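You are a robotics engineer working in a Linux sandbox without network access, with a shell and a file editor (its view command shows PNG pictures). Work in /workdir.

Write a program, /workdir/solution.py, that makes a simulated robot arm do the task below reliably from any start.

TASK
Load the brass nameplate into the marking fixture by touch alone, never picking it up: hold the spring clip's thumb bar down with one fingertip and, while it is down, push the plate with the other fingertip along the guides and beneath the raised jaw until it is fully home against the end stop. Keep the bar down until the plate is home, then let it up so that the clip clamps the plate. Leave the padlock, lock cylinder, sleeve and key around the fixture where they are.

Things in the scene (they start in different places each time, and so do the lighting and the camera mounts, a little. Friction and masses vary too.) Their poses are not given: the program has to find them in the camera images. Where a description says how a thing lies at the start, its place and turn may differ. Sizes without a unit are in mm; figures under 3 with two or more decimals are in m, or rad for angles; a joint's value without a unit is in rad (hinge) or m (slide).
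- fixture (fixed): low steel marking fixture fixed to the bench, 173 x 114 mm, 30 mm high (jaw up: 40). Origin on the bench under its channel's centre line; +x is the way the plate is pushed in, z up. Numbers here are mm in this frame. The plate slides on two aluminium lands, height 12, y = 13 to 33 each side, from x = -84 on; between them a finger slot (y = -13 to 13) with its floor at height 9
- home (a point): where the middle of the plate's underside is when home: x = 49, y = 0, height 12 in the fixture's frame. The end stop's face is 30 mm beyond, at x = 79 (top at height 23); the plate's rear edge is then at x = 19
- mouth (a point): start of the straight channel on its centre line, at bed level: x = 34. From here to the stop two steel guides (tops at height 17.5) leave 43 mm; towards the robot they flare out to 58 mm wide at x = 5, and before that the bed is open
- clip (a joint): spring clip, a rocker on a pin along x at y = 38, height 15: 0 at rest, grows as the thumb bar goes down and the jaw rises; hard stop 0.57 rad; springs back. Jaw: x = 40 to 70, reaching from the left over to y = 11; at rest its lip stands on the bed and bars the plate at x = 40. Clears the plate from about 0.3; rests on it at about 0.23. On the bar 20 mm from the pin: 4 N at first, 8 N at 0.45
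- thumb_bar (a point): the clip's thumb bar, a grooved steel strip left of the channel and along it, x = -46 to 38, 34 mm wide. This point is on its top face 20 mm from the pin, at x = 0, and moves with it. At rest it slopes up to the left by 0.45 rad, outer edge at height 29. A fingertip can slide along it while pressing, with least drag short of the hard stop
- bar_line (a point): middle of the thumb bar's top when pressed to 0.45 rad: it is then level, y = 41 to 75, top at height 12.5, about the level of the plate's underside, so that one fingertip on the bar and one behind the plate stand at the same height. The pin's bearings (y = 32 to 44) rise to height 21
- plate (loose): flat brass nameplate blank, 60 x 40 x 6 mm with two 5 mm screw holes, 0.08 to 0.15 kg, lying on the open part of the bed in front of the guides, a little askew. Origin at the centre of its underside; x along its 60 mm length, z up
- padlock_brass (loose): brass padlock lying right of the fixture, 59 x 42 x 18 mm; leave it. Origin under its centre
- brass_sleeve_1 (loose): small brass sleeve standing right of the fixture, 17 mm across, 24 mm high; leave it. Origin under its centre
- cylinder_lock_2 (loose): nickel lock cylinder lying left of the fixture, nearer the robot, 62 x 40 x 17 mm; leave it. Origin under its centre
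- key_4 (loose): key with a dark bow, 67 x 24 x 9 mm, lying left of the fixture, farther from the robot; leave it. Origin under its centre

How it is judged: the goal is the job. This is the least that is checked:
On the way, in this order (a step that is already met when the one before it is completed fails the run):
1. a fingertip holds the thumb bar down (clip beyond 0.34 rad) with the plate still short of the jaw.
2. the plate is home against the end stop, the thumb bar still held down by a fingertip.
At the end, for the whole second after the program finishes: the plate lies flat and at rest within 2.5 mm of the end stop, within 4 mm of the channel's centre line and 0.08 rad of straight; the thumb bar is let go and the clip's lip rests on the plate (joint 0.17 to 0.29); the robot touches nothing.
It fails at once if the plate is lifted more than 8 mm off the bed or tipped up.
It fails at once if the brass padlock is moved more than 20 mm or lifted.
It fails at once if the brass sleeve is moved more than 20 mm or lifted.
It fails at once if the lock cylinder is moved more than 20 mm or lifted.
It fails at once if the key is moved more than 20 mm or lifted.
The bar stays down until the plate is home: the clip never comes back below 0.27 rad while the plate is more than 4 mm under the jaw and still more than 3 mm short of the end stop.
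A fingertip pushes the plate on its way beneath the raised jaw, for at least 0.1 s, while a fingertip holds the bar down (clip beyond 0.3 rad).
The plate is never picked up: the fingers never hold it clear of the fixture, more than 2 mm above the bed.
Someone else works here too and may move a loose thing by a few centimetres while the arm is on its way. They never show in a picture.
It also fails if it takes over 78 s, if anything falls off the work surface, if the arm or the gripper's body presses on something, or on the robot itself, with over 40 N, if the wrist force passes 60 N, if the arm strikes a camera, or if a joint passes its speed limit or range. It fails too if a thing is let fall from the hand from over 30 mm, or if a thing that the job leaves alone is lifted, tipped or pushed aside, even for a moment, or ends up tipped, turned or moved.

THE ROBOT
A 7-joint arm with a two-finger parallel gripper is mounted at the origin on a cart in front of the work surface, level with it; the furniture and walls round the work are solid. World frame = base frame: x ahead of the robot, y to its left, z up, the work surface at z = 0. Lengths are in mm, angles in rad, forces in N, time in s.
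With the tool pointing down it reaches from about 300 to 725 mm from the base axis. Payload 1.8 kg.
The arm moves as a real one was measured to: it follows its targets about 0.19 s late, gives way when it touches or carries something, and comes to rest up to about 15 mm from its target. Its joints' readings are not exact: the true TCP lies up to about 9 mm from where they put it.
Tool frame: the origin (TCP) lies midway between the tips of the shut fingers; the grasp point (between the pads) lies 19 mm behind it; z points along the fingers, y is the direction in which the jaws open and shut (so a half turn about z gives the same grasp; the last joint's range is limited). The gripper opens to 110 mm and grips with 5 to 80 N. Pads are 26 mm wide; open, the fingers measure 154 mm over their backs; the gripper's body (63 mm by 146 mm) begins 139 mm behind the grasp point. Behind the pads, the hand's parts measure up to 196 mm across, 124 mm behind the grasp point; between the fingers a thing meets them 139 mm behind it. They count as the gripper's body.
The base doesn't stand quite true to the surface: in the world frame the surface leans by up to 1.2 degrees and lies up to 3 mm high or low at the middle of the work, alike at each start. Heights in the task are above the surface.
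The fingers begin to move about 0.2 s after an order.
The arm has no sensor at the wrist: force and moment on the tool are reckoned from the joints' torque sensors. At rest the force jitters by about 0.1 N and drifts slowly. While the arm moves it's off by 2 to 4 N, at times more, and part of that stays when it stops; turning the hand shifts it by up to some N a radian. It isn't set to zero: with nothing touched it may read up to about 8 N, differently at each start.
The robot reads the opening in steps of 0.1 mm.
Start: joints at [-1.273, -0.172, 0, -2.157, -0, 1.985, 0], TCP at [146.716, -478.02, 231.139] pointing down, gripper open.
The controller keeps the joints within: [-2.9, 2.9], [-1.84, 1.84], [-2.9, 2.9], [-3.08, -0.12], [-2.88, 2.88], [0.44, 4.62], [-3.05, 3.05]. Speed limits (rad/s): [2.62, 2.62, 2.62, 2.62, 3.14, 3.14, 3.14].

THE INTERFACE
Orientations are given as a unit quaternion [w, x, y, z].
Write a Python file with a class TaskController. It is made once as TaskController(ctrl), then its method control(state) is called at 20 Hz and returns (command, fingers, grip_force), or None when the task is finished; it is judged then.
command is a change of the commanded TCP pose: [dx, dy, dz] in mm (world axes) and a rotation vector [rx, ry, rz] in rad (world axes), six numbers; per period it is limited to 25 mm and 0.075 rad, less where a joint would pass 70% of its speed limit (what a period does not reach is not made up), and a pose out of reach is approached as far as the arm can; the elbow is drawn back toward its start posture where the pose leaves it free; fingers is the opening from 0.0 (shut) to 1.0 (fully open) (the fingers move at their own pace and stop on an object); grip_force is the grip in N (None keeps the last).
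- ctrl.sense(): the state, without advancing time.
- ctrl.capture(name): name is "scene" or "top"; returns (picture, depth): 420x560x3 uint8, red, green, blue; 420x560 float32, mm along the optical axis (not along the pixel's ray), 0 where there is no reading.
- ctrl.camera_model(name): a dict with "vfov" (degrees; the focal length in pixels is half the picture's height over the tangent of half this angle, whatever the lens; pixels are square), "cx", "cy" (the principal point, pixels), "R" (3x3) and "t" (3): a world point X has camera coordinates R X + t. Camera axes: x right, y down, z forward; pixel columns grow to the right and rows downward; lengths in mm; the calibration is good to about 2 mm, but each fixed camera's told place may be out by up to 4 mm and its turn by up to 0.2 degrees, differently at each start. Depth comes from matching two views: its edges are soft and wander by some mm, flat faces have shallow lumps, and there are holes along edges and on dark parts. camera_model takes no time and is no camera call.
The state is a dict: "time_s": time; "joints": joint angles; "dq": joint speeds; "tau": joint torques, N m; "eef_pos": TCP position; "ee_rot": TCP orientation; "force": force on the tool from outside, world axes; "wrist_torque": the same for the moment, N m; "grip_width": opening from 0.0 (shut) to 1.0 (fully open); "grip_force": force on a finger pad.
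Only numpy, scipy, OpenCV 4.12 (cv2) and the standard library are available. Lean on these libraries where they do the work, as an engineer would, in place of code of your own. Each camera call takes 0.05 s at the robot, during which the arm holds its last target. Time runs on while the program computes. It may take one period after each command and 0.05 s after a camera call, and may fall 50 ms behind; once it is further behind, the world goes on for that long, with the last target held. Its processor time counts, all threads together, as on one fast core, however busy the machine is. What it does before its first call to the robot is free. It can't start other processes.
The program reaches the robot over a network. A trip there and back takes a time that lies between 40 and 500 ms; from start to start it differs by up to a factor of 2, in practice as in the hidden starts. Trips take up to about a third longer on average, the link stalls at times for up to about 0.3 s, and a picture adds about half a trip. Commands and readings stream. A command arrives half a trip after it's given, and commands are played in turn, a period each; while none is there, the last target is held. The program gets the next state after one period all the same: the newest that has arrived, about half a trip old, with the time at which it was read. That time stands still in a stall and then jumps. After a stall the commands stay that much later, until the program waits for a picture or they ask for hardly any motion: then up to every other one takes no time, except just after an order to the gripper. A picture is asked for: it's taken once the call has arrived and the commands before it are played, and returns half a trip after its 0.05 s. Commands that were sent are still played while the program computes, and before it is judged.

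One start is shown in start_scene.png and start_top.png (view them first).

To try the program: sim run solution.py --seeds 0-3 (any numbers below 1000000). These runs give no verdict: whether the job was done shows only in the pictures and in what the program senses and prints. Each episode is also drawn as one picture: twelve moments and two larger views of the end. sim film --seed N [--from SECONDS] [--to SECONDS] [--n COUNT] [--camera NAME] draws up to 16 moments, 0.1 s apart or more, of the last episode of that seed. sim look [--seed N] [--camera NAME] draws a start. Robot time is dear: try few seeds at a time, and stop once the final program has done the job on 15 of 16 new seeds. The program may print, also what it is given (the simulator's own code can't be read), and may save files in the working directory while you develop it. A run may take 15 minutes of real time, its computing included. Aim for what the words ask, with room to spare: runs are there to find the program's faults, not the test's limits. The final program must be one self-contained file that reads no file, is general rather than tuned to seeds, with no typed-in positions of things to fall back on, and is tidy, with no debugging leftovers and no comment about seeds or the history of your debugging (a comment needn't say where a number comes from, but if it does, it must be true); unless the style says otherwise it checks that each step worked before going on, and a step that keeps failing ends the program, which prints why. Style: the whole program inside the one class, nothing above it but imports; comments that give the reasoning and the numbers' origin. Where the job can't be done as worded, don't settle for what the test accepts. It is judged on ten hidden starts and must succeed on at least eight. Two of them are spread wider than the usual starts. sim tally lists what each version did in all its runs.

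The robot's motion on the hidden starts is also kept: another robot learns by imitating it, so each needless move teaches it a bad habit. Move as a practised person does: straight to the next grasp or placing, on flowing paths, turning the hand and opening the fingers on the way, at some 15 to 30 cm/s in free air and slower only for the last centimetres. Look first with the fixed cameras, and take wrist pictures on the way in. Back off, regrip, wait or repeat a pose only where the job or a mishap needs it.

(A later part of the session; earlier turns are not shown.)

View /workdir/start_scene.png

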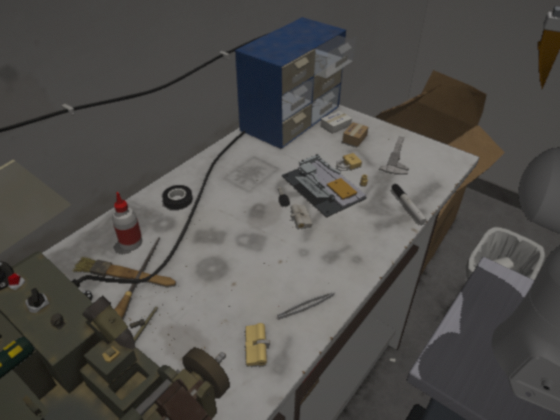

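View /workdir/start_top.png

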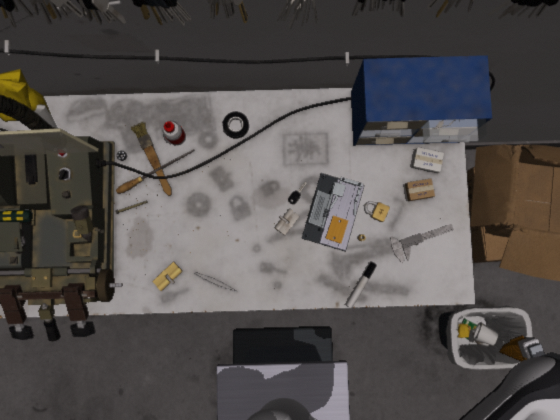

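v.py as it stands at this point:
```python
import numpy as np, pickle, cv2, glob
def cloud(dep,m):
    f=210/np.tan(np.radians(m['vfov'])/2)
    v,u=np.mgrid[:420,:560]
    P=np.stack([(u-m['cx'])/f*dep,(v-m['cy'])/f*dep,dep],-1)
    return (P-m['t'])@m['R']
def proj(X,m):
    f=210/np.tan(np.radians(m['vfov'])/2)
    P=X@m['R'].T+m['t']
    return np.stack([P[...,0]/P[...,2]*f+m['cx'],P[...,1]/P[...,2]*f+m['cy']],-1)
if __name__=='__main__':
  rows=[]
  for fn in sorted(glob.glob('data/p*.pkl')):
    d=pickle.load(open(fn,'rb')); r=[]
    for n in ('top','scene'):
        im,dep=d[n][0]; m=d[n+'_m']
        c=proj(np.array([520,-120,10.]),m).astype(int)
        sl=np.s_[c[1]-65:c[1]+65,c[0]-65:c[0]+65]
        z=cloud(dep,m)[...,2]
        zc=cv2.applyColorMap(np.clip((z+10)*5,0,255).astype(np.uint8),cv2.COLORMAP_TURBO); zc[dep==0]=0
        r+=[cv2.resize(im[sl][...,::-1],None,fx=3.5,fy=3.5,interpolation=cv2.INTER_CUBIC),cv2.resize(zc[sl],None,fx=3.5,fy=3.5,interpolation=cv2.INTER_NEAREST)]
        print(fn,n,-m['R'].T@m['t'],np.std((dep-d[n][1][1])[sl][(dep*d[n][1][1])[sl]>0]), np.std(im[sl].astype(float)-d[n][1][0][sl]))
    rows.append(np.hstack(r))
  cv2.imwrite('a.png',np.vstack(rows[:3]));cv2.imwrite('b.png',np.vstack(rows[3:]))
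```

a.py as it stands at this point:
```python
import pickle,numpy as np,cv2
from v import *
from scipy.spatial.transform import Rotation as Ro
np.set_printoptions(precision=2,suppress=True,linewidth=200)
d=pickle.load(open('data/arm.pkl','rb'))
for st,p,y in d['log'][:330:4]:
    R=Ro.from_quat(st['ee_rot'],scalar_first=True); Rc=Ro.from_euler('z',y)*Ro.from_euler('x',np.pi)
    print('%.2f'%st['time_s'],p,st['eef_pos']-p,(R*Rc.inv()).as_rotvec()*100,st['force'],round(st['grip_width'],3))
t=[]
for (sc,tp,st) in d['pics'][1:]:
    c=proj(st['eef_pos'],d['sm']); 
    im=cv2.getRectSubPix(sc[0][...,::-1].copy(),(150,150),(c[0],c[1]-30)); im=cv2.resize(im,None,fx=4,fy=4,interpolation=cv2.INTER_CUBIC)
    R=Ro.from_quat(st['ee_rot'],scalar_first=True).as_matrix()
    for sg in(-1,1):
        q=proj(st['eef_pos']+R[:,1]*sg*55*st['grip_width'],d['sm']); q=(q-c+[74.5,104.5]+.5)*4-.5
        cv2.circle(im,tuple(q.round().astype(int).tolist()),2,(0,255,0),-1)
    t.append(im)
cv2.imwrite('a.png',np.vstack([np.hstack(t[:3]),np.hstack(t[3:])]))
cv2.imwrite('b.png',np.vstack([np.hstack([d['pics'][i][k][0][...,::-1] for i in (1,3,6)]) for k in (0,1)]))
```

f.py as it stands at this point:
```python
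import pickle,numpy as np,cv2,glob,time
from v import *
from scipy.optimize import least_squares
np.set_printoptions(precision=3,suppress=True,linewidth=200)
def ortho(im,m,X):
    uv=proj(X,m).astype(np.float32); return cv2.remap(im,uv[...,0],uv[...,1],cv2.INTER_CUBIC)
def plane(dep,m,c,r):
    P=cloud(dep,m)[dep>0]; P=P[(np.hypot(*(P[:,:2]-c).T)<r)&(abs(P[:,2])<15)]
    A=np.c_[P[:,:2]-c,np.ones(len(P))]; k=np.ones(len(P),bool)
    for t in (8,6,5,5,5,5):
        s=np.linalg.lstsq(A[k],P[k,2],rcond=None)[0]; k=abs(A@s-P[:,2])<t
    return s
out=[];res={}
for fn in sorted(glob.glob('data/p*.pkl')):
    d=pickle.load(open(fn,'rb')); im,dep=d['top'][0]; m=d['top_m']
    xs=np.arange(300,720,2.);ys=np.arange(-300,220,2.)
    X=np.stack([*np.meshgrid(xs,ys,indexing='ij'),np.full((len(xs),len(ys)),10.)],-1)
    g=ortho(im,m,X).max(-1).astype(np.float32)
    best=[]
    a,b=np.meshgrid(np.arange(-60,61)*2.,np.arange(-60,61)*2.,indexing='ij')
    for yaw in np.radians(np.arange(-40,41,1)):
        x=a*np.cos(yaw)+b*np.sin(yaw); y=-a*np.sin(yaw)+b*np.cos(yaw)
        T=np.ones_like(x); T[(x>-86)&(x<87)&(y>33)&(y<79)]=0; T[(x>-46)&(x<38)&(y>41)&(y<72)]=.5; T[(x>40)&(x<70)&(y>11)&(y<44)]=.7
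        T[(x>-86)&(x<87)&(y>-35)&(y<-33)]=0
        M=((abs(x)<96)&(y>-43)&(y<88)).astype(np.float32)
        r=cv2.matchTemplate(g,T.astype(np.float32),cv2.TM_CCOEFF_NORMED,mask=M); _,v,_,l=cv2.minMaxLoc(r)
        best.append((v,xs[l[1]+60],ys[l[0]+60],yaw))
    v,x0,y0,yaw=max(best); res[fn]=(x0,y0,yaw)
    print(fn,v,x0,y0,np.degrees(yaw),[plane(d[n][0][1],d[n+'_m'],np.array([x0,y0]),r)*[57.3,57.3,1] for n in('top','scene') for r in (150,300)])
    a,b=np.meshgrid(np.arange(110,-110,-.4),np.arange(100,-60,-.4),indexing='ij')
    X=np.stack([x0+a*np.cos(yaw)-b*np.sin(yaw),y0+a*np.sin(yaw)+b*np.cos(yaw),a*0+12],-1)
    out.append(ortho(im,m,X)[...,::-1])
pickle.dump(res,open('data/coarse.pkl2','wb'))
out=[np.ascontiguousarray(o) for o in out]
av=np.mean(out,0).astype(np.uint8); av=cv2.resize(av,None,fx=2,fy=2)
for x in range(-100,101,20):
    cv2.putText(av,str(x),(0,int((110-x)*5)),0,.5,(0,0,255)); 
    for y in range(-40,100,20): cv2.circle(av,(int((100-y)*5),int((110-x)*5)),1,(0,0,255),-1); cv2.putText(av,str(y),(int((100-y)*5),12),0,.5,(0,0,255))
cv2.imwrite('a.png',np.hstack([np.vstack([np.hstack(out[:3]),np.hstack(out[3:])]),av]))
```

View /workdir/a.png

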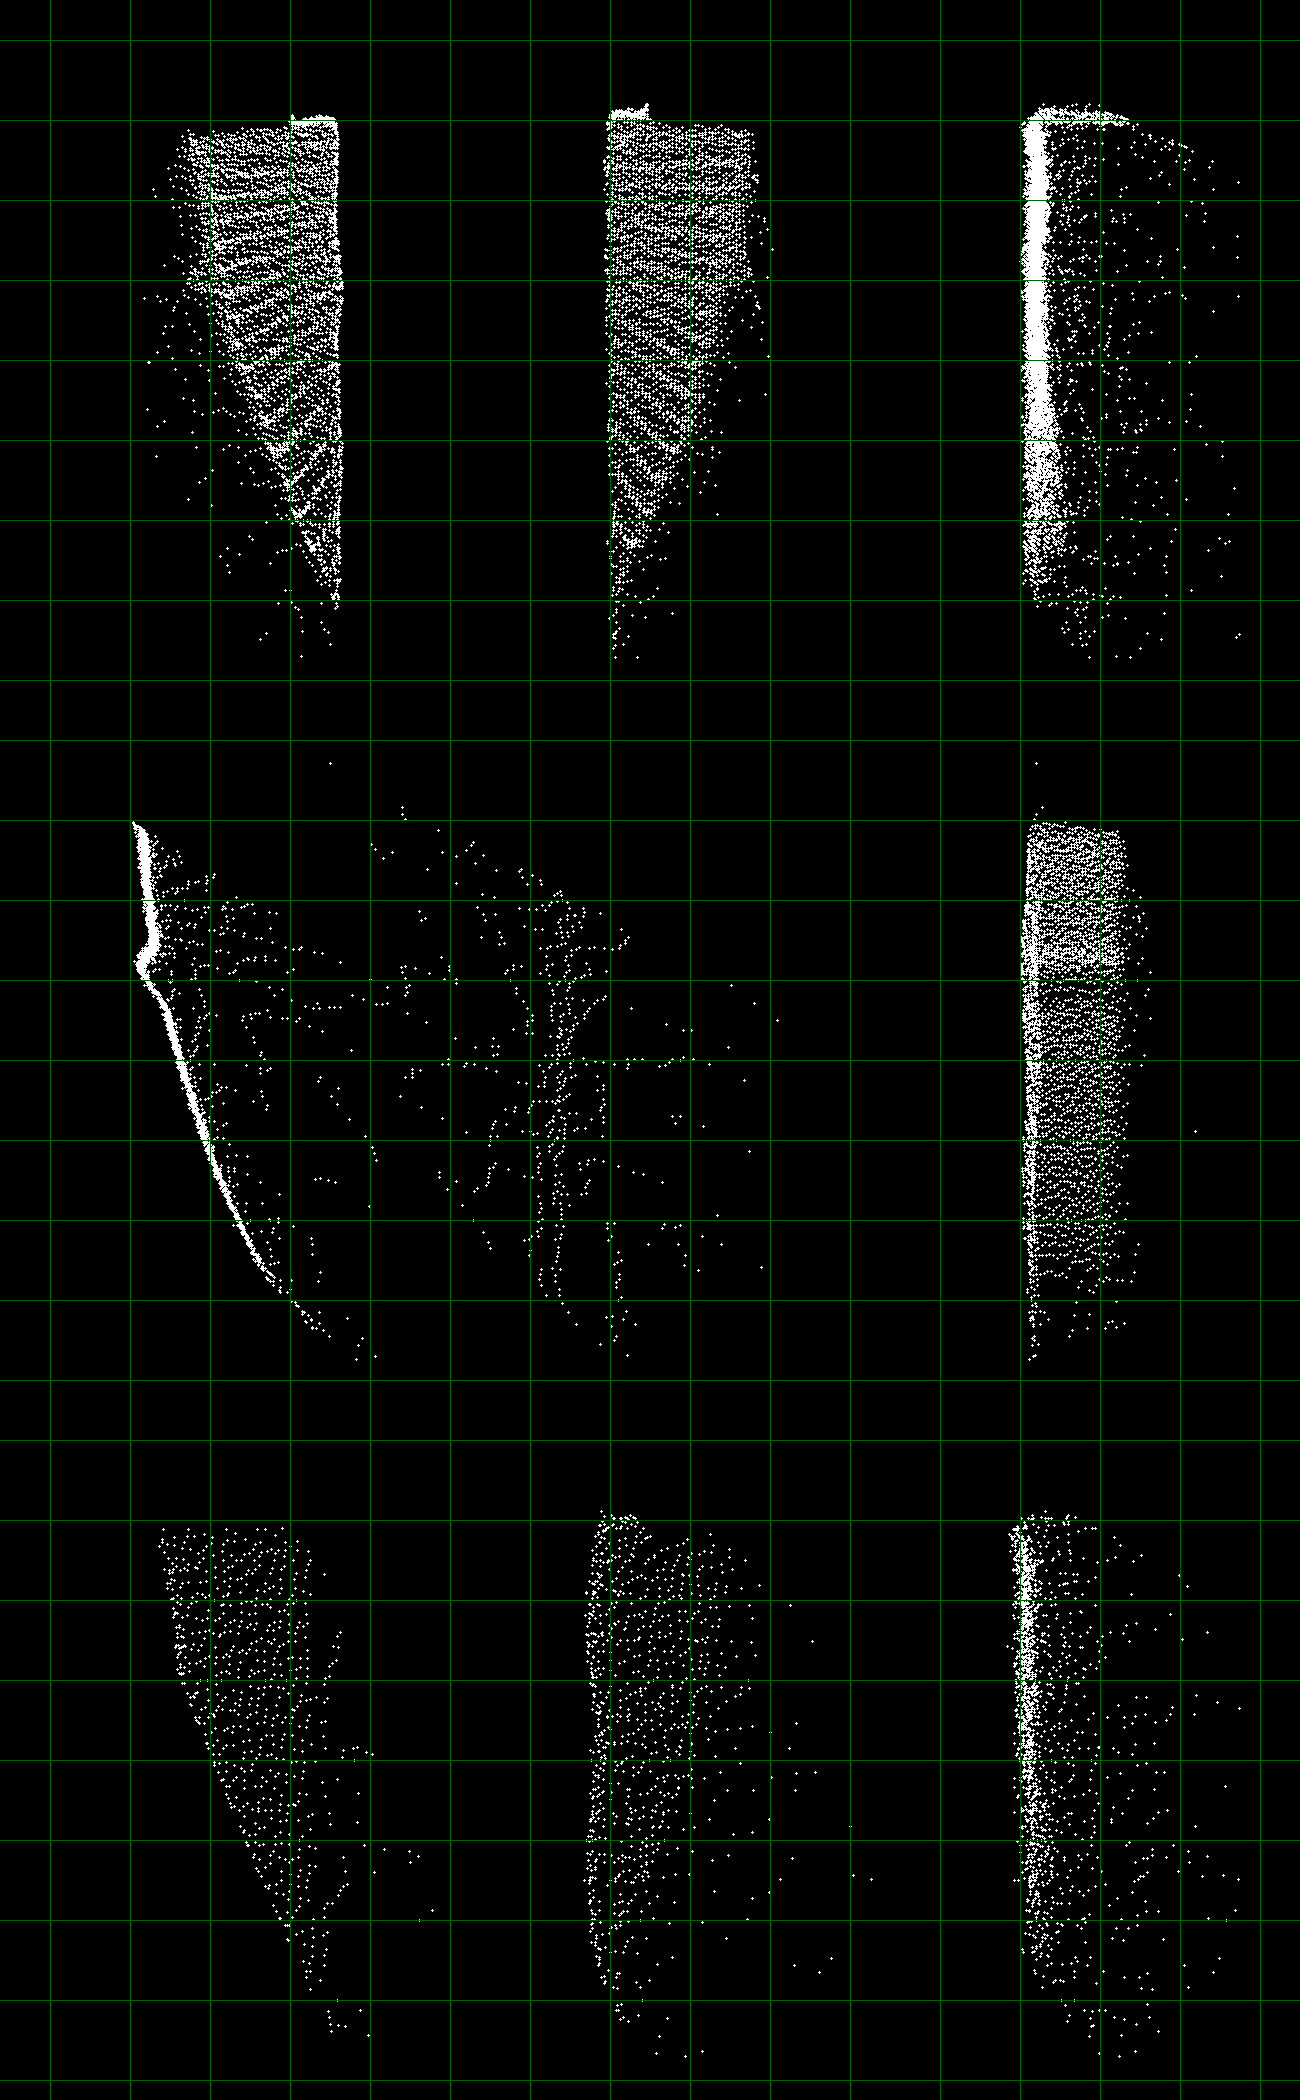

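```bash
cd /workdir; cat > h.py <<'E'
import pickle,numpy as np,cv2,glob,time
from v import *
from scipy.optimize import least_squares
from scipy.spatial.transform import Rotation as Ro
np.set_printoptions(precision=2,suppress=True,linewidth=200)
def prism(out,z0,z1):
    lo=np.c_[out,np.full(len(out),z0)];hi=np.c_[out,np.full(len(out),z1)]
    return [hi,lo[::-1]]+[np.array([lo[i-1],lo[i],hi[i],hi[i-1]]) for i in range(len(out))]
def box(x0,x1,y0,y1,z0,z1): return prism([(x0,y0),(x1,y0),(x1,y1),(x0,y1)],z0,z1)
def cover(polys,roi,S=8,sig=.7):
    u0,v0,w,h=roi; left=np.full((h*S,w*S),255,np.uint8); out=[]
    for p in polys[::-1]:
        L=np.zeros_like(left); cv2.fillPoly(L,[np.round(((p-[u0,v0]+.5)*S-.5)*16).astype(np.int32)],255,8,4)
        L&=left; left^=L; out.append(cv2.GaussianBlur(cv2.resize(L,(w,h),interpolation=cv2.INTER_AREA).astype(np.float32)/255,(0,0),sig))
    return np.array(out[::-1])
def vis(faces,m):
    c=-m['R'].T@m['t']
    return [proj(f,m) for f in faces if np.cross(f[1]-f[0],f[2]-f[1])@(c-f[0])>0]
def lsq(fun,x0,step,it=8):
    x=np.array(x0,float)
    for _ in range(it):
        r=fun(x); J=np.array([(fun(x+e)-fun(x-e))/2/e.sum() for e in np.diag(step)]).T
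        w=1/np.sqrt(1+(r/(2.5*np.median(abs(r))+1))**2)
        x-=np.linalg.lstsq(J*w[:,None],r*w,rcond=1e-5)[0]
    return x,np.std(r)
if __name__=='__main__':
  d=pickle.load(open('data/arm.pkl','rb')); m=d['sm']
  Hs=[0,20,40,60,75]
  def fing(i,b,th,hw):
    st=d['pics'][i][2]; R=Ro.from_quat(st['ee_rot'],scalar_first=True).as_matrix(); w=st['grip_width']*55
    return [cv2.convexHull(proj(np.array([[x,sg*(w+t),-h] for x in(-hw,hw) for h,T in zip(Hs,th) for t in(0,T)])@R.T+st['eef_pos']+b,m).astype(np.float32))[:,0] for sg in(-1,1)]
  def res(i,b,th,hw,roi,k):
    im=d['pics'][i][0][0].astype(float); u0,v0,w,h=roi; im=im[v0:v0+h,u0:u0+w]; 
    c=np.clip(im[...,0]-im[...,2],0,40)
    a=cover(fing(i,b,th,hw),roi).sum(0)
    return (c-3-37*a)[k]
  th0=[1.5,10,18,26,30]; rois={};ks={}
  for i in (5,6):
    P=np.vstack(fing(i,[-5,-4,-6],th0,13)); x,y,w,h=cv2.boundingRect(P); rois[i]=(x-8,y+(45 if i==5 else 105),w+16,h-(37 if i==5 else 95))
    u0,v0,w,h=rois[i]; bg=d['pics'][0][0][0].astype(float)[v0:v0+h,u0:u0+w]; ks[i]=cv2.erode((abs(bg[...,0]-bg[...,2])<15).astype(np.uint8),np.ones((3,3)))>0
  x,s=lsq(lambda x:np.r_[res(5,x[:3],x[3:8],13,rois[5],ks[5])],[-5,-4,-6]+th0,[.5]*8,15); print(x,s)
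  x2,s=lsq(lambda y:np.r_[res(6,y[:3],x[3:8],13,rois[6],ks[6])],x[:3],[.5]*3,15); print(x2,s)
  o=[]
  for i,b in((5,x[:3]),(6,x2)):
    im=cv2.resize(d['pics'][i][0][0][...,::-1],None,fx=5,fy=5,interpolation=cv2.INTER_CUBIC)
    for p in fing(i,b,x[3:8],13): cv2.polylines(im,[((p+.5)*5-.5).round().astype(np.int32)],True,(0,255,0))
    o.append(im[600:1300,600:1500])
  cv2.imwrite('a.png',np.hstack(o))
  # fixture
  def fx(g):
    hb,x0,x1,y0,y1=g
    F=box(x0,x1,y0,y1,0,hb)+box(-84,85,-33,33,hb,12)+box(79,87,-28,28,12,23)
    F+=box(34,79,-28,-21.5,12,17.5)+box(34,79,21.5,28,12,17.5)
    F+=box(-55,-47,32,44,hb,21)+box(40,70,11,41,21,25)
    Rb=Ro.from_euler('x',.45).as_matrix()
    F+=[f@Rb.T+[0,38,15] for f in box(-46,38,3,37,-5.5,-2.5)]
    return F
  co=pickle.load(open('data/coarse.pkl2','rb'))
  from f0 import plane
  for fn,(x0,y0,yaw) in co.items():
    d=pickle.load(open(fn,'rb'))
    for n in('top','scene'):
      m=d[n+'_m']; im,dep=d[n][0]; pl=plane(dep,m,np.array([x0,y0]),250); N=np.array([-pl[0],-pl[1],1]);Rl=Ro.align_vectors([N],[[0,0,1]])[0]
      def polys(x): 
        R=(Rl*Ro.from_euler('z',x[2]/100)).as_matrix(); return vis([f@R.T+[x[0],x[1],pl[2]] for f in fx(x[3:])],m)
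      xi=np.array([x0,y0,yaw*100,6,-86,87,-35,79])
      u,v,w,h=cv2.boundingRect(np.vstack(polys(xi)).astype(np.float32)); roi=(u-6,v-6,w+12,h+12)
      sub=im[v-6:v+h+6,u-6:u+w+6].astype(float); g=sub.mean(-1)
      k=cv2.dilate((cover(polys(xi),roi).sum(0)>.5).astype(np.uint8),np.ones((9,9)))>0; k&=cv2.dilate((sub[...,0]-sub[...,2]>35).astype(np.uint8),np.ones((3,3)))==0
      def r(x):
        A=cover(polys(x),roi,4)[:,k].T; A=np.c_[A,np.ones(len(A))]; A=A.astype(float); return A@np.linalg.solve(A.T@A+.01*np.eye(A.shape[1]),A.T@g[k])-g[k]
      x,s=lsq(lambda y:r(np.r_[y,xi[3:]]),xi[:3],[1]*3,6)
      x2,s2=lsq(r,np.r_[x,xi[3:]],[1]*8,6)
      print(fn,n,x,round(s,1),x2,round(s2,1))
E
sed -n '/^def plane/,/return s/p' f.py | (echo "from v import *"; cat) > f0.py; time python3 h.py
```

View /workdir/a.png

```text
[-15.17   8.1    5.6   -0.45  11.21  20.28  27.32  30.  ] 3.402872355528088
[-9.03  0.07 -3.38] 5.582787691764295
data/p42132.pkl top [502.37 -68.27   5.51] 15.3 [502.29 -68.25   5.66   0.78 -87.22  88.38 -36.01  78.92] 15.3
data/p42132.pkl scene [504.5  -65.97   6.17] 11.7 [505.07 -66.02   6.2    5.84 -87.3   86.5  -32.31  78.69] 11.7
data/p59000.pkl top [577.74 -77.77 -34.45] 16.1 [578.01 -77.76 -34.33   0.11 -87.65  88.53 -36.2   79.04] 16.0
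data/p59000.pkl scene [571.91 -79.2  -34.34] 10.9 [569.56 -78.18 -34.48   6.34 -83.77  87.   -35.54  78.3 ] 10.3
data/p62181.pkl top [551.53  37.88 -29.71] 12.2 [552.25  37.8  -29.93   9.19 -87.13  85.39 -35.76  78.49] 12.1
data/p62181.pkl scene [553.07  39.09 -28.86] 10.6 [554.25  38.99 -28.97   3.55 -87.24  87.74 -33.15  80.06] 10.0
data/p64234.pkl top [514.14 -70.1  -28.88] 19.1 [515.69 -69.76 -28.64   7.55 -85.47  86.1  -38.71  78.48] 16.8
data/p64234.pkl scene [511.21 -65.89 -27.96] 10.1 [509.6  -65.12 -28.09   4.38 -83.39  86.76 -33.98  77.85] 9.1
data/p64375.pkl top [548.35 -25.82 -15.35] 14.8 [549.24 -25.97 -15.6    5.29 -85.86  85.84 -35.4   79.42] 14.7
data/p64375.pkl scene [550.12 -23.19 -14.77] 15.8 [551.15 -22.93 -15.22   5.1  -87.37  84.85 -29.5   78.  ] 15.3
data/p90342.pkl top [539.57 -29.95  31.37] 12.3 [540.19 -29.73  31.21   7.38 -86.42  85.86 -35.61  79.02] 12.3
data/p90342.pkl scene [542.6  -30.15  31.3 ] 12.4 [544.78 -33.92  31.4    7.02 -86.83  84.52 -29.59  86.17] 10.9

real	0m25.479s
user	0m34.144s
sys	0m0.320s
```

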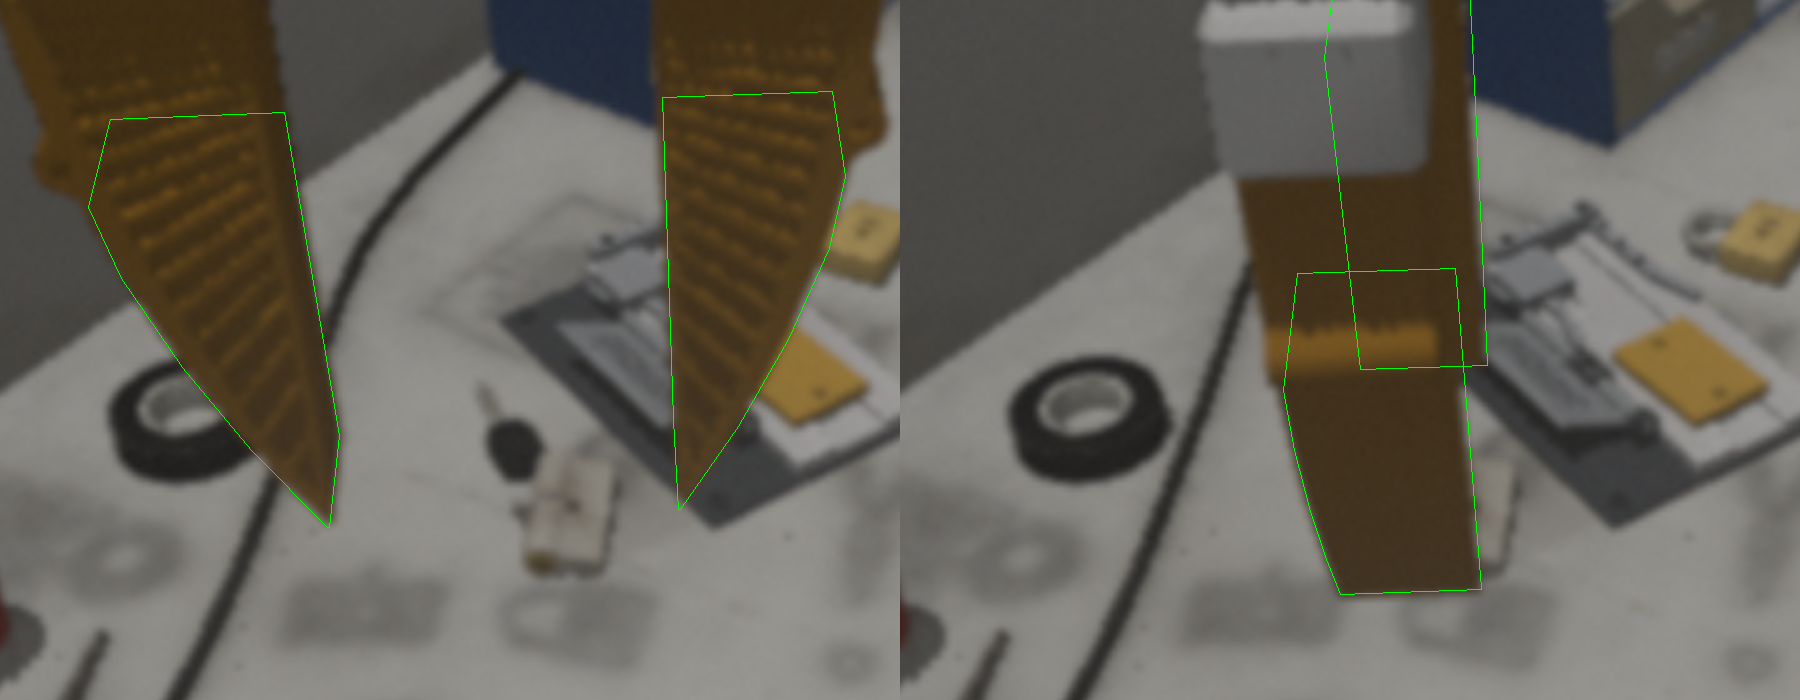

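```bash
cd /workdir; cat > vision.txt <<'E'
    # ------------------------------------------------------------------ camera geometry

    def _camera(self, name):
        cam = dict(self.ctrl.camera_model(name))
        cam["f"] = 210 / np.tan(np.radians(cam["vfov"]) / 2)
        cam["eye"] = -cam["R"].T @ cam["t"]
        v, u = np.mgrid[:420, :560]
        # Each pixel's ray in world axes, scaled so that eye + depth * ray is the point seen.
        cam["rays"] = np.dstack([(u - cam["cx"]) / cam["f"], (v - cam["cy"]) / cam["f"],
                                 np.ones(u.shape)]) @ cam["R"]
        return cam

    @staticmethod
    def _project(cam, points):
        p = points @ cam["R"].T + cam["t"]
        return p[..., :2] / p[..., 2:] * cam["f"] + [cam["cx"], cam["cy"]]

    def _rectify(self, cam, image, points):
        """The image sampled at a grid of world points."""
        uv = self._project(cam, points).astype(np.float32)
        return cv2.remap(image.astype(np.float32), uv, None, cv2.INTER_LINEAR)

    def _outline(self, cam, solids, grow):
        """Mask of the pixels that convex solids (arrays of corners) cover, grown by some pixels."""
        mask = np.zeros((420, 560), np.uint8)
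        for corners in solids:
            hull = cv2.convexHull(np.round(self._project(cam, corners) * 16).astype(np.int32))
            cv2.fillConvexPoly(mask, hull, 1, cv2.LINE_8, 4)
        return cv2.dilate(mask, np.ones((2 * grow + 1,) * 2)) > 0

    @staticmethod
    def _prism(profile, x0, x1):
        """Faces, wound outwards, of an anticlockwise (y, z) profile drawn out along x."""
        rear, front = (np.c_[np.full(len(profile), x), profile] for x in (x0, x1))
        sides = [np.array([rear[i - 1], rear[i], front[i], front[i - 1]]) for i in range(len(rear))]
        return [front, rear[::-1]] + sides

    def _box(self, x0, x1, y0, y1, z0, z1):
        return self._prism([(y0, z0), (y1, z0), (y1, z1), (y0, z1)], x0, x1)

    def _fit(self, cam, image, valid, faces, move, size):
        """Fit a flat-shaded model to the valid pixels; returns its shift and the variance explained.

        faces are world polygons, the farthest first; move(points, x) shifts them by `size` numbers,
        each about a millimetre. Every face's shade is solved for too, so lighting does not matter.
        """
        faces = [f for f in faces if np.cross(f[1] - f[0], f[2] - f[1]) @ (cam["eye"] - f[0]) > 0]
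        corners, cuts = np.vstack(faces), np.cumsum([len(f) for f in faces])[:-1]
        u, v, w, h = cv2.boundingRect(valid.astype(np.uint8))
        valid, image = valid[v:v + h, u:u + w], image[v:v + h, u:u + w].astype(np.float32)
        seen = image[valid]

        def paint(x, shades):
            # Painted 4 times finer, then shrunk and blurred like the cameras' soft pictures.
            uv = (self._project(cam, move(corners, x)) - [u, v] + 0.5) * 4 - 0.5
            canvas = np.full((4 * h, 4 * w), shades[-1], np.float32)
            for polygon, shade in zip(np.split(np.round(uv * 16).astype(np.int32), cuts), shades):
                cv2.fillConvexPoly(canvas, polygon, float(shade), cv2.LINE_8, 4)
            return canvas

        def soften(canvas):
            small = cv2.resize(canvas, (w, h), interpolation=cv2.INTER_AREA)
            return cv2.GaussianBlur(small, (0, 0), 0.8)[valid]

        x = np.zeros(size)
        for _ in range(3):
            labels = paint(x, np.arange(len(faces) + 1))
            cover = np.array([soften(np.float32(labels == k)) for k in range(len(faces) + 1)], float)
            # A little ridge keeps the shades of slivers and hidden faces near the mean.
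            shades = seen.mean() + np.linalg.solve(cover @ cover.T + 0.5 * np.eye(len(cover)),
                                                   cover @ (seen - seen.mean()))

            def misfit(x):
                return soften(paint(x, shades)) - seen

            def slopes(x):
                return np.array([(misfit(x + e) - misfit(x - e)) / 2 for e in np.eye(size)]).T

            result = least_squares(misfit, x, slopes, loss="soft_l1", f_scale=0.25 * seen.std(), max_nfev=5)
            x = result.x
        return x, 1 - result.fun.var() / seen.var()

    # ------------------------------------------------------------------ finding things

    def _find_fixture(self, top_picture, scene_picture, scene_depth):
        """Set the fixture's frame as the scene camera sees it, the camera that later sees the fingers."""
        # Coarse: its plan (bright bed, dark base to the left, grey bar and jaw) is sought in the
        # top view over the arm's reach, in steps of 3 mm and 3 degrees.
        xs, ys = np.arange(220, 830, 3.0), np.arange(-450, 450, 3.0)
        grid = np.dstack([*np.meshgrid(xs, ys, indexing="ij"), np.full((len(xs), len(ys)), self.BED)])
        plan = self._rectify(self.top, top_picture.max(2), grid)
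        a, b = np.mgrid[-42:43, -42:43] * 3.0
        best = (-1,)
        for yaw in np.radians(np.arange(-60, 61, 3)):
            x, y = a * np.cos(yaw) + b * np.sin(yaw), b * np.cos(yaw) - a * np.sin(yaw)
            template = np.ones(x.shape, np.float32)
            template[(abs(x) < 86) & (y > 33) & (y < 79)] = 0
            template[(x > -46) & (x < 38) & (y > 41) & (y < 72)] = 0.5
            template[(x > 40) & (x < 70) & (y > 11) & (y < 41)] = 0.7
            near = np.float32((abs(x) < 96) & (y > -43) & (y < 88))
            scores = cv2.matchTemplate(plan, template, cv2.TM_CCOEFF_NORMED, mask=near)
            _, score, _, (j, i) = cv2.minMaxLoc(np.nan_to_num(scores, posinf=0, neginf=0))
            best = max(best, (score, xs[i + 42], ys[j + 42], yaw))
        score, x, y, yaw = best
        self._require(score > 0.5, "the fixture is not in the top picture")

        # The bench's height and lean: a plane through the depth round the fixture, clutter trimmed off.
        points = self.scene["eye"] + scene_depth[..., None] * self.scene["rays"] - [x, y, 0]
        bench = (scene_depth > 0) & (np.hypot(points[..., 0], points[..., 1]) < 220)
        flat = np.dstack([points[..., :2], np.ones(bench.shape)])[bench]
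        heights, plane = points[bench][:, 2], np.zeros(3)
        for band in (15, 8, 5, 4, 4, 4):
            inside = abs(flat @ plane - heights) < band
            plane = np.linalg.lstsq(flat[inside], heights[inside], rcond=None)[0]
        lean = Rotation.align_vectors([[-plane[0], -plane[1], 1]], [[0, 0, 1]])[0]
        self.origin, self.axes = np.array([x, y, plane[2]]), lean * Rotation.from_euler("z", yaw)
        # The bench is grey, so it gives the colour of the light.
        white = np.median(scene_picture[bench], axis=0)
        self.blue_gain = white[0] / white[2]

        # Fine: base, bed, end stop, guides, rear bearing, jaw and bar. Sizes that the task does not
        # give were read from rectified pictures.
        model = (self._box(-86, 87, -35, 79, 0, 5.5) + self._box(-84, 85, -33, 33, 5.5, 12)
                 + self._box(79, 87, -28, 28, 12, 23) + self._box(34, 79, -28, -21.5, 12, 17.5)
                 + self._box(34, 79, 21.5, 28, 12, 17.5) + self._box(-55, -47, 32, 44, 5.5, 21)
                 + self._box(40, 70, 11, 41, 21, 25)
                 + self._prism([(43.1, 11.4), (73.7, 26.1), (72.4, 28.8), (41.8, 14.1)], -46, 38))
        not_brass = cv2.dilate(np.uint8(self._brass(scene_picture) > 0.5), np.ones((3, 3))) == 0

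        def move(points, shift):
            turn = Rotation.from_rotvec(self.axes.apply([0, 0, shift[2] / 100]))
            return turn.apply(points - self.origin) + self.origin + self.axes.apply([*shift[:2], 0])

        # Twice over, since the two cameras' told places can disagree by a few pixels.
        for _ in range(2):
            faces = [self._world(face) for face in model]
            valid = self._outline(self.scene, [np.vstack(faces)], 4) & not_brass
            shift, quality = self._fit(self.scene, scene_picture.mean(2), valid, faces, move, 3)
            self.origin = move(self.origin, shift)
            self.axes = self.axes * Rotation.from_euler("z", shift[2] / 100)
        self.dbg('fixture', score, quality, self.origin, self.axes.as_rotvec(), shift)
        self._require(quality > 0.5, "the fixture in the scene picture does not match its model")

    def _brass(self, picture):
        """0 to 1 for grey to brass, from a colour ratio that holds in shadow too."""
        red, blue = picture[..., 0].astype(np.float32), picture[..., 2] * np.float32(self.blue_gain)
        return np.clip((red - blue) / (red + blue + 10) / 0.45, 0, 1)

    def _find_plate(self, picture, hidden):
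        """The plate's (x, y, yaw) in the fixture's frame, from the scene pixels that are not hidden."""
        xs, ys = np.arange(-135, 110.0), np.arange(-80, 81.0)
        grid = np.dstack([*np.meshgrid(xs, ys, indexing="ij"), np.full((len(xs), len(ys)), self.BED + 6)])
        grid = self._world(grid.reshape(-1, 3)).reshape(grid.shape)
        # Brass speaks for the plate, grey against it, and hidden pixels say nothing.
        votes = self._rectify(self.scene, (2 * self._brass(picture) - 1) * ~hidden, grid)
        # Seen from the side, the plate's 6 mm edges widen its outline towards the camera.
        eye = self._local(self.scene["eye"])
        skirt = 6 * eye[:2] / eye[2]
        best = (-np.inf,)
        for yaw in np.radians(np.arange(-40, 41, 2)):
            face = Rotation.from_euler("z", yaw).apply([[x, y, 0] for x in (-30, 30) for y in (-20, 20)])[:, :2]
            outline = np.round((np.vstack([face, face + skirt])[:, ::-1] + 45) * 16).astype(np.int32)
            template = cv2.fillConvexPoly(np.zeros((91, 91), np.float32), cv2.convexHull(outline), 1, cv2.LINE_8, 4)
            _, score, _, (j, i) = cv2.minMaxLoc(cv2.matchTemplate(votes, template, cv2.TM_CCORR))
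            best = max(best, (score, xs[i + 45], ys[j + 45], yaw))
        self.dbg('plate', best)
        # The score is in square millimetres; the whole top face has 2400.
        self._require(best[0] > 700, "the plate is not to be seen on the fixture")
        return np.array(best[1:])

    def _fingers(self, state, length):
        """Both fingers' faces up to some length from the tips, where the readings and the bias put them."""
        heights = [h for h in self.WEDGE[0] if h < length] + [length]
        back = [(np.interp(h, *self.WEDGE), -h) for h in heights]
        faces = self._prism(np.array([(0, -length)] + back[::-1] + [(0, 0)]), -self.PAD / 2, self.PAD / 2)
        hand = Rotation.from_quat(state["ee_rot"], scalar_first=True)
        half = state["grip_width"] * self.STROKE / 2 + self.TIP_SETBACK
        return [[hand.apply((f + [0, half, 0]) * [side, side, 1]) + state["eef_pos"] + self.bias for f in faces]
                for side in (1, -1)]

    def _measure_bias(self, picture, depth, state):
        """Find the orange fingers, to learn how far they are from where the joint readings put them."""
        cam = self.scene
        ray = state["eef_pos"] - cam["eye"]
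        across = np.linalg.svd(ray[None])[2][1:]
        orange = picture[..., 0] - picture[..., 2] * self.blue_gain
        # Brass things behind the fingers would blur their outline, so those pixels are left out.
        usable = cv2.dilate(np.uint8(self._brass(self.empty_scene) > 0.4), np.ones((3, 3))) == 0

        # Whole pixels first: slide the fingers' outline over the picture, 12 pixels (25 mm) each way.
        whole = self._outline(cam, [np.vstack(f) for f in self._fingers(state, 110)], 0)
        near = self._outline(cam, [np.vstack(f) for f in self._fingers(state, 65)], 4)
        u, v, w, h = cv2.boundingRect(np.uint8(near))
        votes = np.pad(np.float32((2 * self._brass(picture) - 1) * usable), 12)
        template = np.float32((2 * whole - 1) * near)[v:v + h, u:u + w]
        spot = cv2.minMaxLoc(cv2.matchTemplate(votes[v:v + h + 24, u:u + w + 24], template, cv2.TM_CCORR))[3]
        self.bias = self.bias + (np.array(spot) - 12) @ cam["R"][:2] * (ray @ cam["R"][2]) / cam["f"]

        # Then fractions of a pixel, across the line of sight.
        near = self._outline(cam, [np.vstack(f) for f in self._fingers(state, 65)], 3)
        shift, quality = self._fit(cam, orange, near & usable, sum(self._fingers(state, 110), []),
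                                   lambda points, x: points + x @ across, 2)
        self.bias = self.bias + shift @ across

        # Along the line of sight: measured against modelled depth, away from the soft edges.
        model = np.full(depth.shape, np.inf)
        inner = np.zeros(depth.shape, bool)
        for finger in self._fingers(state, 95):
            mask = self._outline(cam, [np.vstack(finger)], 0)
            planes = ConvexHull(np.vstack(finger)).equations
            slope = cam["rays"][mask] @ planes[:, :3].T
            entry = np.where(slope < 0, -(planes[:, :3] @ cam["eye"] + planes[:, 3]) / slope, 0).max(1)
            model[mask] = np.minimum(model[mask], entry)
            inner |= cv2.erode(np.uint8(mask), np.ones((5, 5))) > 0
        gaps = (depth - model)[inner & (depth > 0)]
        gaps = gaps[abs(gaps) < 25]
        self._require(quality > 0.5 and len(gaps) > 40, "the fingers are not to be seen in the scene picture")
        self.bias = self.bias + np.median(gaps) * ray / (ray @ cam["R"][2])
        self.dbg('bias', self.bias, quality, len(gaps), np.percentile(gaps,[25,50,75]), shift)
E
cat > head.txt <<'E'
import cv2
import numpy as np
from scipy.optimize import least_squares
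from scipy.spatial import ConvexHull
from scipy.spatial.transform import Rotation


class TaskController:
    DT = 0.05
    BED = 12.0
    STROKE = 110.0
    PAD = 26.0
    TIP_SETBACK = 0.7
    WEDGE = ((0, 20, 40, 60, 75, 110), (0.5, 11.3, 20.5, 27.8, 31.5, 36))
    LEAN = 0.26
    BAR_Y = 60.0

    class Failure(Exception):
        pass

    def __init__(self, ctrl):
        self.ctrl = ctrl
        self.top, self.scene = self._camera("top"), self._camera("scene")
        self.bias = np.zeros(3)
        self.steps = self._job()
        self.trim = np.zeros(6)
        self.recent = []

    def control(self, state):
        self.state = state
        try:
            return next(self.steps, None)
        except self.Failure as why:
            print("Stopped:", why)

    def _require(self, condition, why):
        if not condition:
            raise self.Failure(why)

    def _world(self, p):
        return self.axes.apply(p) + self.origin

    def _local(self, p):
        return self.axes.apply(p - self.origin, inverse=True)

    def _hand(self, tips):
        pusher, presser = self._world(tips)
        y = (pusher - presser) / np.linalg.norm(pusher - presser)
        x = np.cross(self.axes.apply([0, 0, 1]), y); x /= np.linalg.norm(x)
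        rot = Rotation.from_matrix(np.c_[x, y, np.cross(x, y)]) * Rotation.from_euler("y", -self.LEAN)
        pos = (pusher + presser) / 2 - rot.apply([self.PAD / 2, 0, 0]) - self.bias
        return pos, rot, np.linalg.norm(pusher - presser) - 2 * self.TIP_SETBACK

    def _tips(self, st=None):
        st = st or self.state
        rot = Rotation.from_quat(st["ee_rot"], scalar_first=True)
        half = st["grip_width"] * self.STROKE / 2 + self.TIP_SETBACK
        return self._local(rot.apply([[self.PAD / 2, half, 0], [self.PAD / 2, -half, 0]]) + st["eef_pos"] + self.bias)

    def _send(self, pos, rot, width):
        pos = pos + self.axes.apply(self.trim[:3]); rot = Rotation.from_rotvec(self.axes.apply(self.trim[3:])) * rot
        c = np.r_[pos - self.pos, (rot * self.rot.inv()).as_rotvec()]
        self.pos, self.rot = pos, rot
        return c, float(np.clip(width / self.STROKE, 0, 1)), 40.0

    def _ramp(self, T):
        u = np.linspace(0, 1, int(T / self.DT) + 1)[1:]
        return u ** 3 * (10 - 15 * u + 6 * u * u)

    def _job(self):
        top = self.ctrl.capture("top")[0]
        self.empty_scene, depth = self.ctrl.capture("scene")
        self._find_fixture(top, self.empty_scene, depth)
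        plate = self._find_plate(self.empty_scene, np.zeros(depth.shape, bool))
        self.pos, self.rot = self.state["eef_pos"].copy(), Rotation.from_quat(self.state["ee_rot"], scalar_first=True)
        def start(plate, z):
            return np.array([[plate[0] - 39, plate[1] - 30 * np.sin(plate[2]), z + 2.5], [-32, self.BAR_Y, z]])
        tips = start(plate, 52)
        p1, r1, w = self._hand(tips); p0, r0 = self.pos, self.rot
        mid = p1 + [0, 0, 70]
        for u in self._ramp(3.0):
            self.ref = tips
            yield self._send((1-u)**2 * p0 + 2*u*(1-u) * mid + u*u * p1, Rotation.from_rotvec((r1 * r0.inv()).as_rotvec() * u) * r0, w)
        for _ in range(4):
            yield self._send(p1, r1, w)
        pic, depth = self.ctrl.capture("scene"); self.state = st = self.ctrl.sense()
        self._measure_bias(pic, depth, st)
        plate = self._find_plate(pic, self._outline(self.scene, [np.vstack(f) for f in self._fingers(st, 120)], 2))
        a = self._tips(); b = start(plate, 10 - 16)
        # trim := command - measured
        rm = Rotation.from_quat(st["ee_rot"], scalar_first=True)
        self.trim = np.r_[self.axes.apply(self.pos - st["eef_pos"], inverse=True), self.axes.apply((self.rot * rm.inv()).as_rotvec(), inverse=True)]
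        self.dbg('trim', self.trim, a)
        m = start(plate, 28)
        for u in self._ramp(1.0):
            self.ref = a + (m - a) * u
            yield self._send(*self._hand(self.ref))
        for u in np.linspace(0, 1, 45):
            self.ref = m + (b - m) * u
            yield self._send(*self._hand(self.ref))
        for u in range(15):
            yield self._send(*self._hand(self.ref))
        c = np.array([[19 + 18, 0, b[0, 2]], [19 + 18 + 4, self.BAR_Y, b[1, 2]]])
        for u in np.linspace(0, 1, 70):
            self.ref = b + (c - b) * u
            yield self._send(*self._hand(self.ref))
        for u in range(20):
            yield self._send(*self._hand(self.ref))
        d = c + [-22, 0, 0]
        for u in self._ramp(.8):
            self.ref = c + (d - c) * u
            yield self._send(*self._hand(self.ref))
        for u in self._ramp(2):
            self.ref = d + np.array([-15, 0, 120]) * u
            yield self._send(*self._hand(self.ref))
        for u in range(6):
            yield self._send(*self._hand(self.ref))
        pic, depth = self.ctrl.capture("scene")
        self._find_plate(pic, self._outline(self.scene, [self._world(np.vstack(self._box(40, 70, 11, 41, 16, 32)))], 1))

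E
cat > wrap.txt <<'E'


import pickle, time
np.set_printoptions(precision=2, suppress=True, linewidth=200)
_Base = TaskController
class _Spy:
    def __init__(s, c, o): s.c = c; s.o = o
    def camera_model(s, n): return s.c.camera_model(n)
    def sense(s): return s.c.sense()
    def capture(s, n):
        r = s.c.capture(n); s.o._pics.append((n, r, s.c.sense())); return r
class TaskController(_Base):
    def __init__(s, c):
        s._pics = []; s._log = []; s._c = c; s._notes = []
        super().__init__(_Spy(c, s))
    def dbg(s, *a): print('%.2f' % s.state['time_s'], *a)
    def control(s, st):
        t = time.process_time(); r = super().control(st); t = time.process_time() - t
        if t > .04: print('cpu', round(t, 2))
        if hasattr(s, 'axes') and hasattr(s, 'pos'):
            fr=[]; g=s.steps
            while g is not None and getattr(g,'gi_frame',None): fr.append(g.gi_frame.f_code.co_name); g=g.gi_yieldfrom
            s._log.append(dict(st=st, tips=s._tips(st), ref=np.array(getattr(s, 'ref', np.zeros((2,3)))), trim=s.trim.copy(), F=s.axes.apply(st['force'], inverse=True), pos=s.pos.copy(), rot=s.rot.as_quat(), ph='/'.join(fr[1:]), w=r[1] if r else 0))
        if r is None:
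            fn = 'data/r%d.pkl' % (int(abs(s.top['t']).sum() * 1000) % 100000)
            pickle.dump(dict(log=s._log, pics=s._pics, top=s._c.camera_model('top'), scene=s._c.camera_model('scene'), origin=s.origin, axes=s.axes.as_quat(), bias=s.bias), open(fn, 'wb')); print(fn)
        return r
E
cat head.txt vision.txt wrap.txt > dev.py
cat > off.py <<'E'
import pickle,glob,time,numpy as np,dev,cv2
class C:
    def __init__(s,t,sc): s.m=dict(top=t,scene=sc)
    def camera_model(s,n): return s.m[n]
for fn in sorted(glob.glob('data/p*.pkl')):
    d=pickle.load(open(fn,'rb')); c=dev.TaskController(C(d['top_m'],d['scene_m'])); c.state={'time_s':0}
    for k in(0,1):
        t=time.process_time(); c._find_fixture(d['top'][k][0],*d['scene'][k]); t1=time.process_time(); c._find_plate(d['scene'][k][0],np.zeros((420,560),bool)); print(t1-t,time.process_time()-t1)
d=pickle.load(open('data/arm.pkl','rb')); c=dev.TaskController(C(d['tm'],d['sm'])); c.state={'time_s':0}
c._find_fixture(d['pics'][0][1][0],*d['pics'][0][0]); c.empty_scene=d['pics'][0][0][0]
for sc,tp,st in d['pics'][1:6]:
    c.bias=np.zeros(3);t=time.process_time(); c._measure_bias(*sc,st); print(time.process_time()-t)
    try: c._find_plate(sc[0], c._outline(c.scene, [np.vstack(f) for f in c._fingers(st, 120)], 2))
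    except Exception as e: print(e)
E
OMP_NUM_THREADS=1 OPENBLAS_NUM_THREADS=1 python3 off.py
```

```text
0.00 fixture 0.8105719685554504 0.882452 [504.05 -66.77  -1.67] [0.01 0.02 0.06] [0. 0. 0.]
0.00 plate (2000.487548828125, np.float64(-43.0), np.float64(-1.0), np.float64(-0.06981317007977318))
0.774306553 0.036297400000000035
0.00 fixture 0.8104071617126465 0.8827288 [504.16 -66.57  -1.71] [0.01 0.02 0.06] [ 0.22  0.22 -0.09]
0.00 plate (2005.28369140625, np.float64(-43.0), np.float64(-1.0), np.float64(-0.06981317007977318))
0.687463556 0.04238951999999996
0.00 fixture 0.7871412634849548 0.85968345 [571.6  -77.82  -3.9 ] [ 0.01  0.02 -0.34] [-0.32 -0.3  -0.1 ]
0.00 plate (1212.294921875, np.float64(-36.0), np.float64(1.0), np.float64(0.0))
0.6638368310000002 0.036282409999999654
0.00 fixture 0.7875075340270996 0.8604755 [571.63 -77.86  -3.88] [ 0.01  0.02 -0.34] [-0.36 -0.28 -0.17]
0.00 plate (1210.57958984375, np.float64(-36.0), np.float64(1.0), np.float64(0.0))
0.6586786320000004 0.037830332999999605
0.00 fixture 0.8255217671394348 0.9070053 [553.05  38.73   0.37] [ 0.01  0.01 -0.29] [0.01 0.01 0.  ]
0.00 plate (1587.6031494140625, np.float64(-35.0), np.float64(-1.0), np.float64(-0.06981317007977318))
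0.6513234059999999 0.03292114899999987
0.00 fixture 0.8254380226135254 0.9047902 [552.66  38.61   0.49] [ 0.01  0.01 -0.29] [ 0.02  0.02 -0.01]
0.00 plate (1588.4097900390625, np.float64(-34.0), np.float64(-1.0), np.float64(-0.06981317007977318))
0.6355199489999999 0.03838209899999967
0.00 fixture 0.7411908507347107 0.8965819 [510.97 -65.88  -5.71] [ 0.01  0.02 -0.28] [-0.87  0.45 -0.08]
0.00 plate (2042.2366943359375, np.float64(-38.0), np.float64(1.0), np.float64(-0.06981317007977318))
0.6373870620000002 0.03524362699999983
0.00 fixture 0.7409172654151917 0.8970355 [511.36 -66.13  -5.94] [ 0.01  0.02 -0.28] [-0.59  0.42 -0.06]
0.00 plate (2046.2955322265625, np.float64(-38.0), np.float64(1.0), np.float64(-0.10471975511965978))
0.6878068160000002 0.041625451999999896
0.00 fixture 0.8304956555366516 0.8808007 [549.9  -23.76   0.46] [ 0.01  0.02 -0.15] [0. 0. 0.]
0.00 plate (1963.9969482421875, np.float64(-41.0), np.float64(-1.0), np.float64(-0.06981317007977318))
0.6805922340000006 0.04099695900000011
0.00 fixture 0.8307313919067383 0.87903535 [549.74 -23.71   0.76] [ 0.01  0.02 -0.15] [ 0.  0. -0.]
0.00 plate (1956.3602294921875, np.float64(-41.0), np.float64(-1.0), np.float64(-0.06981317007977318))
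0.6676219620000001 0.03656148899999945
0.00 fixture 0.848882794380188 0.8623729 [542.52 -29.81  -6.37] [0.01 0.01 0.31] [ 0.01 -0.01 -0.  ]
0.00 plate (2040.5994873046875, np.float64(-40.0), np.float64(-7.0), np.float64(-0.03490658503988659))
0.6704853619999991 0.03763079299999994
0.00 fixture 0.8488240242004395 0.86381793 [542.73 -29.84  -6.18] [0.01 0.01 0.31] [ 0.33 -0.24  0.09]
0.00 plate (2034.6583251953125, np.float64(-40.0), np.float64(-7.0), np.float64(-0.03490658503988659))
0.6811460579999995 0.05038804099999972
0.00 fixture 0.7875075340270996 0.8601024 [571.56 -77.8   -3.84] [ 0.01  0.02 -0.34] [-0.37 -0.26 -0.28]
0.00 bias [-7.48 -0.26 -6.56] 0.97097135 930 [-3.75  1.18  3.68] [ 1.05 -3.39]
0.05847613000000074
0.00 plate (1300.0474853515625, np.float64(-36.0), np.float64(1.0), np.float64(0.0))
0.00 bias [-8.36  0.12 -6.13] 0.97309583 890 [-6.48  0.26  2.65] [ 1.83 -1.02]
0.046811049999998744
0.00 plate (1320.6019287109375, np.float64(-36.0), np.float64(1.0), np.float64(0.0))
0.00 bias [-10.08   2.22  -0.23] 0.8257453 876 [-9.38 -5.9   0.48] [ 1.91 -6.74]
0.04556216699999993
0.00 plate (533.564697265625, np.float64(-34.0), np.float64(0.0), np.float64(0.0))
the plate is not to be seen on the fixture
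0.00 bias [-9.62  2.42 -2.18] 0.8909859 935 [-7.72 -4.62 -0.84] [ 1.93 -5.91]
0.04637792099999949
0.00 plate (653.1897583007812, np.float64(-36.0), np.float64(1.0), np.float64(0.0))
the plate is not to be seen on the fixture
0.00 bias [-6.53 -0.65 -5.74] 0.8894139 4940 [-0.88  1.4   3.11] [ 0.54 -1.29]
0.061319652999999974
0.00 plate (764.968017578125, np.float64(-32.0), np.float64(4.0), np.float64(0.10471975511965978))
```

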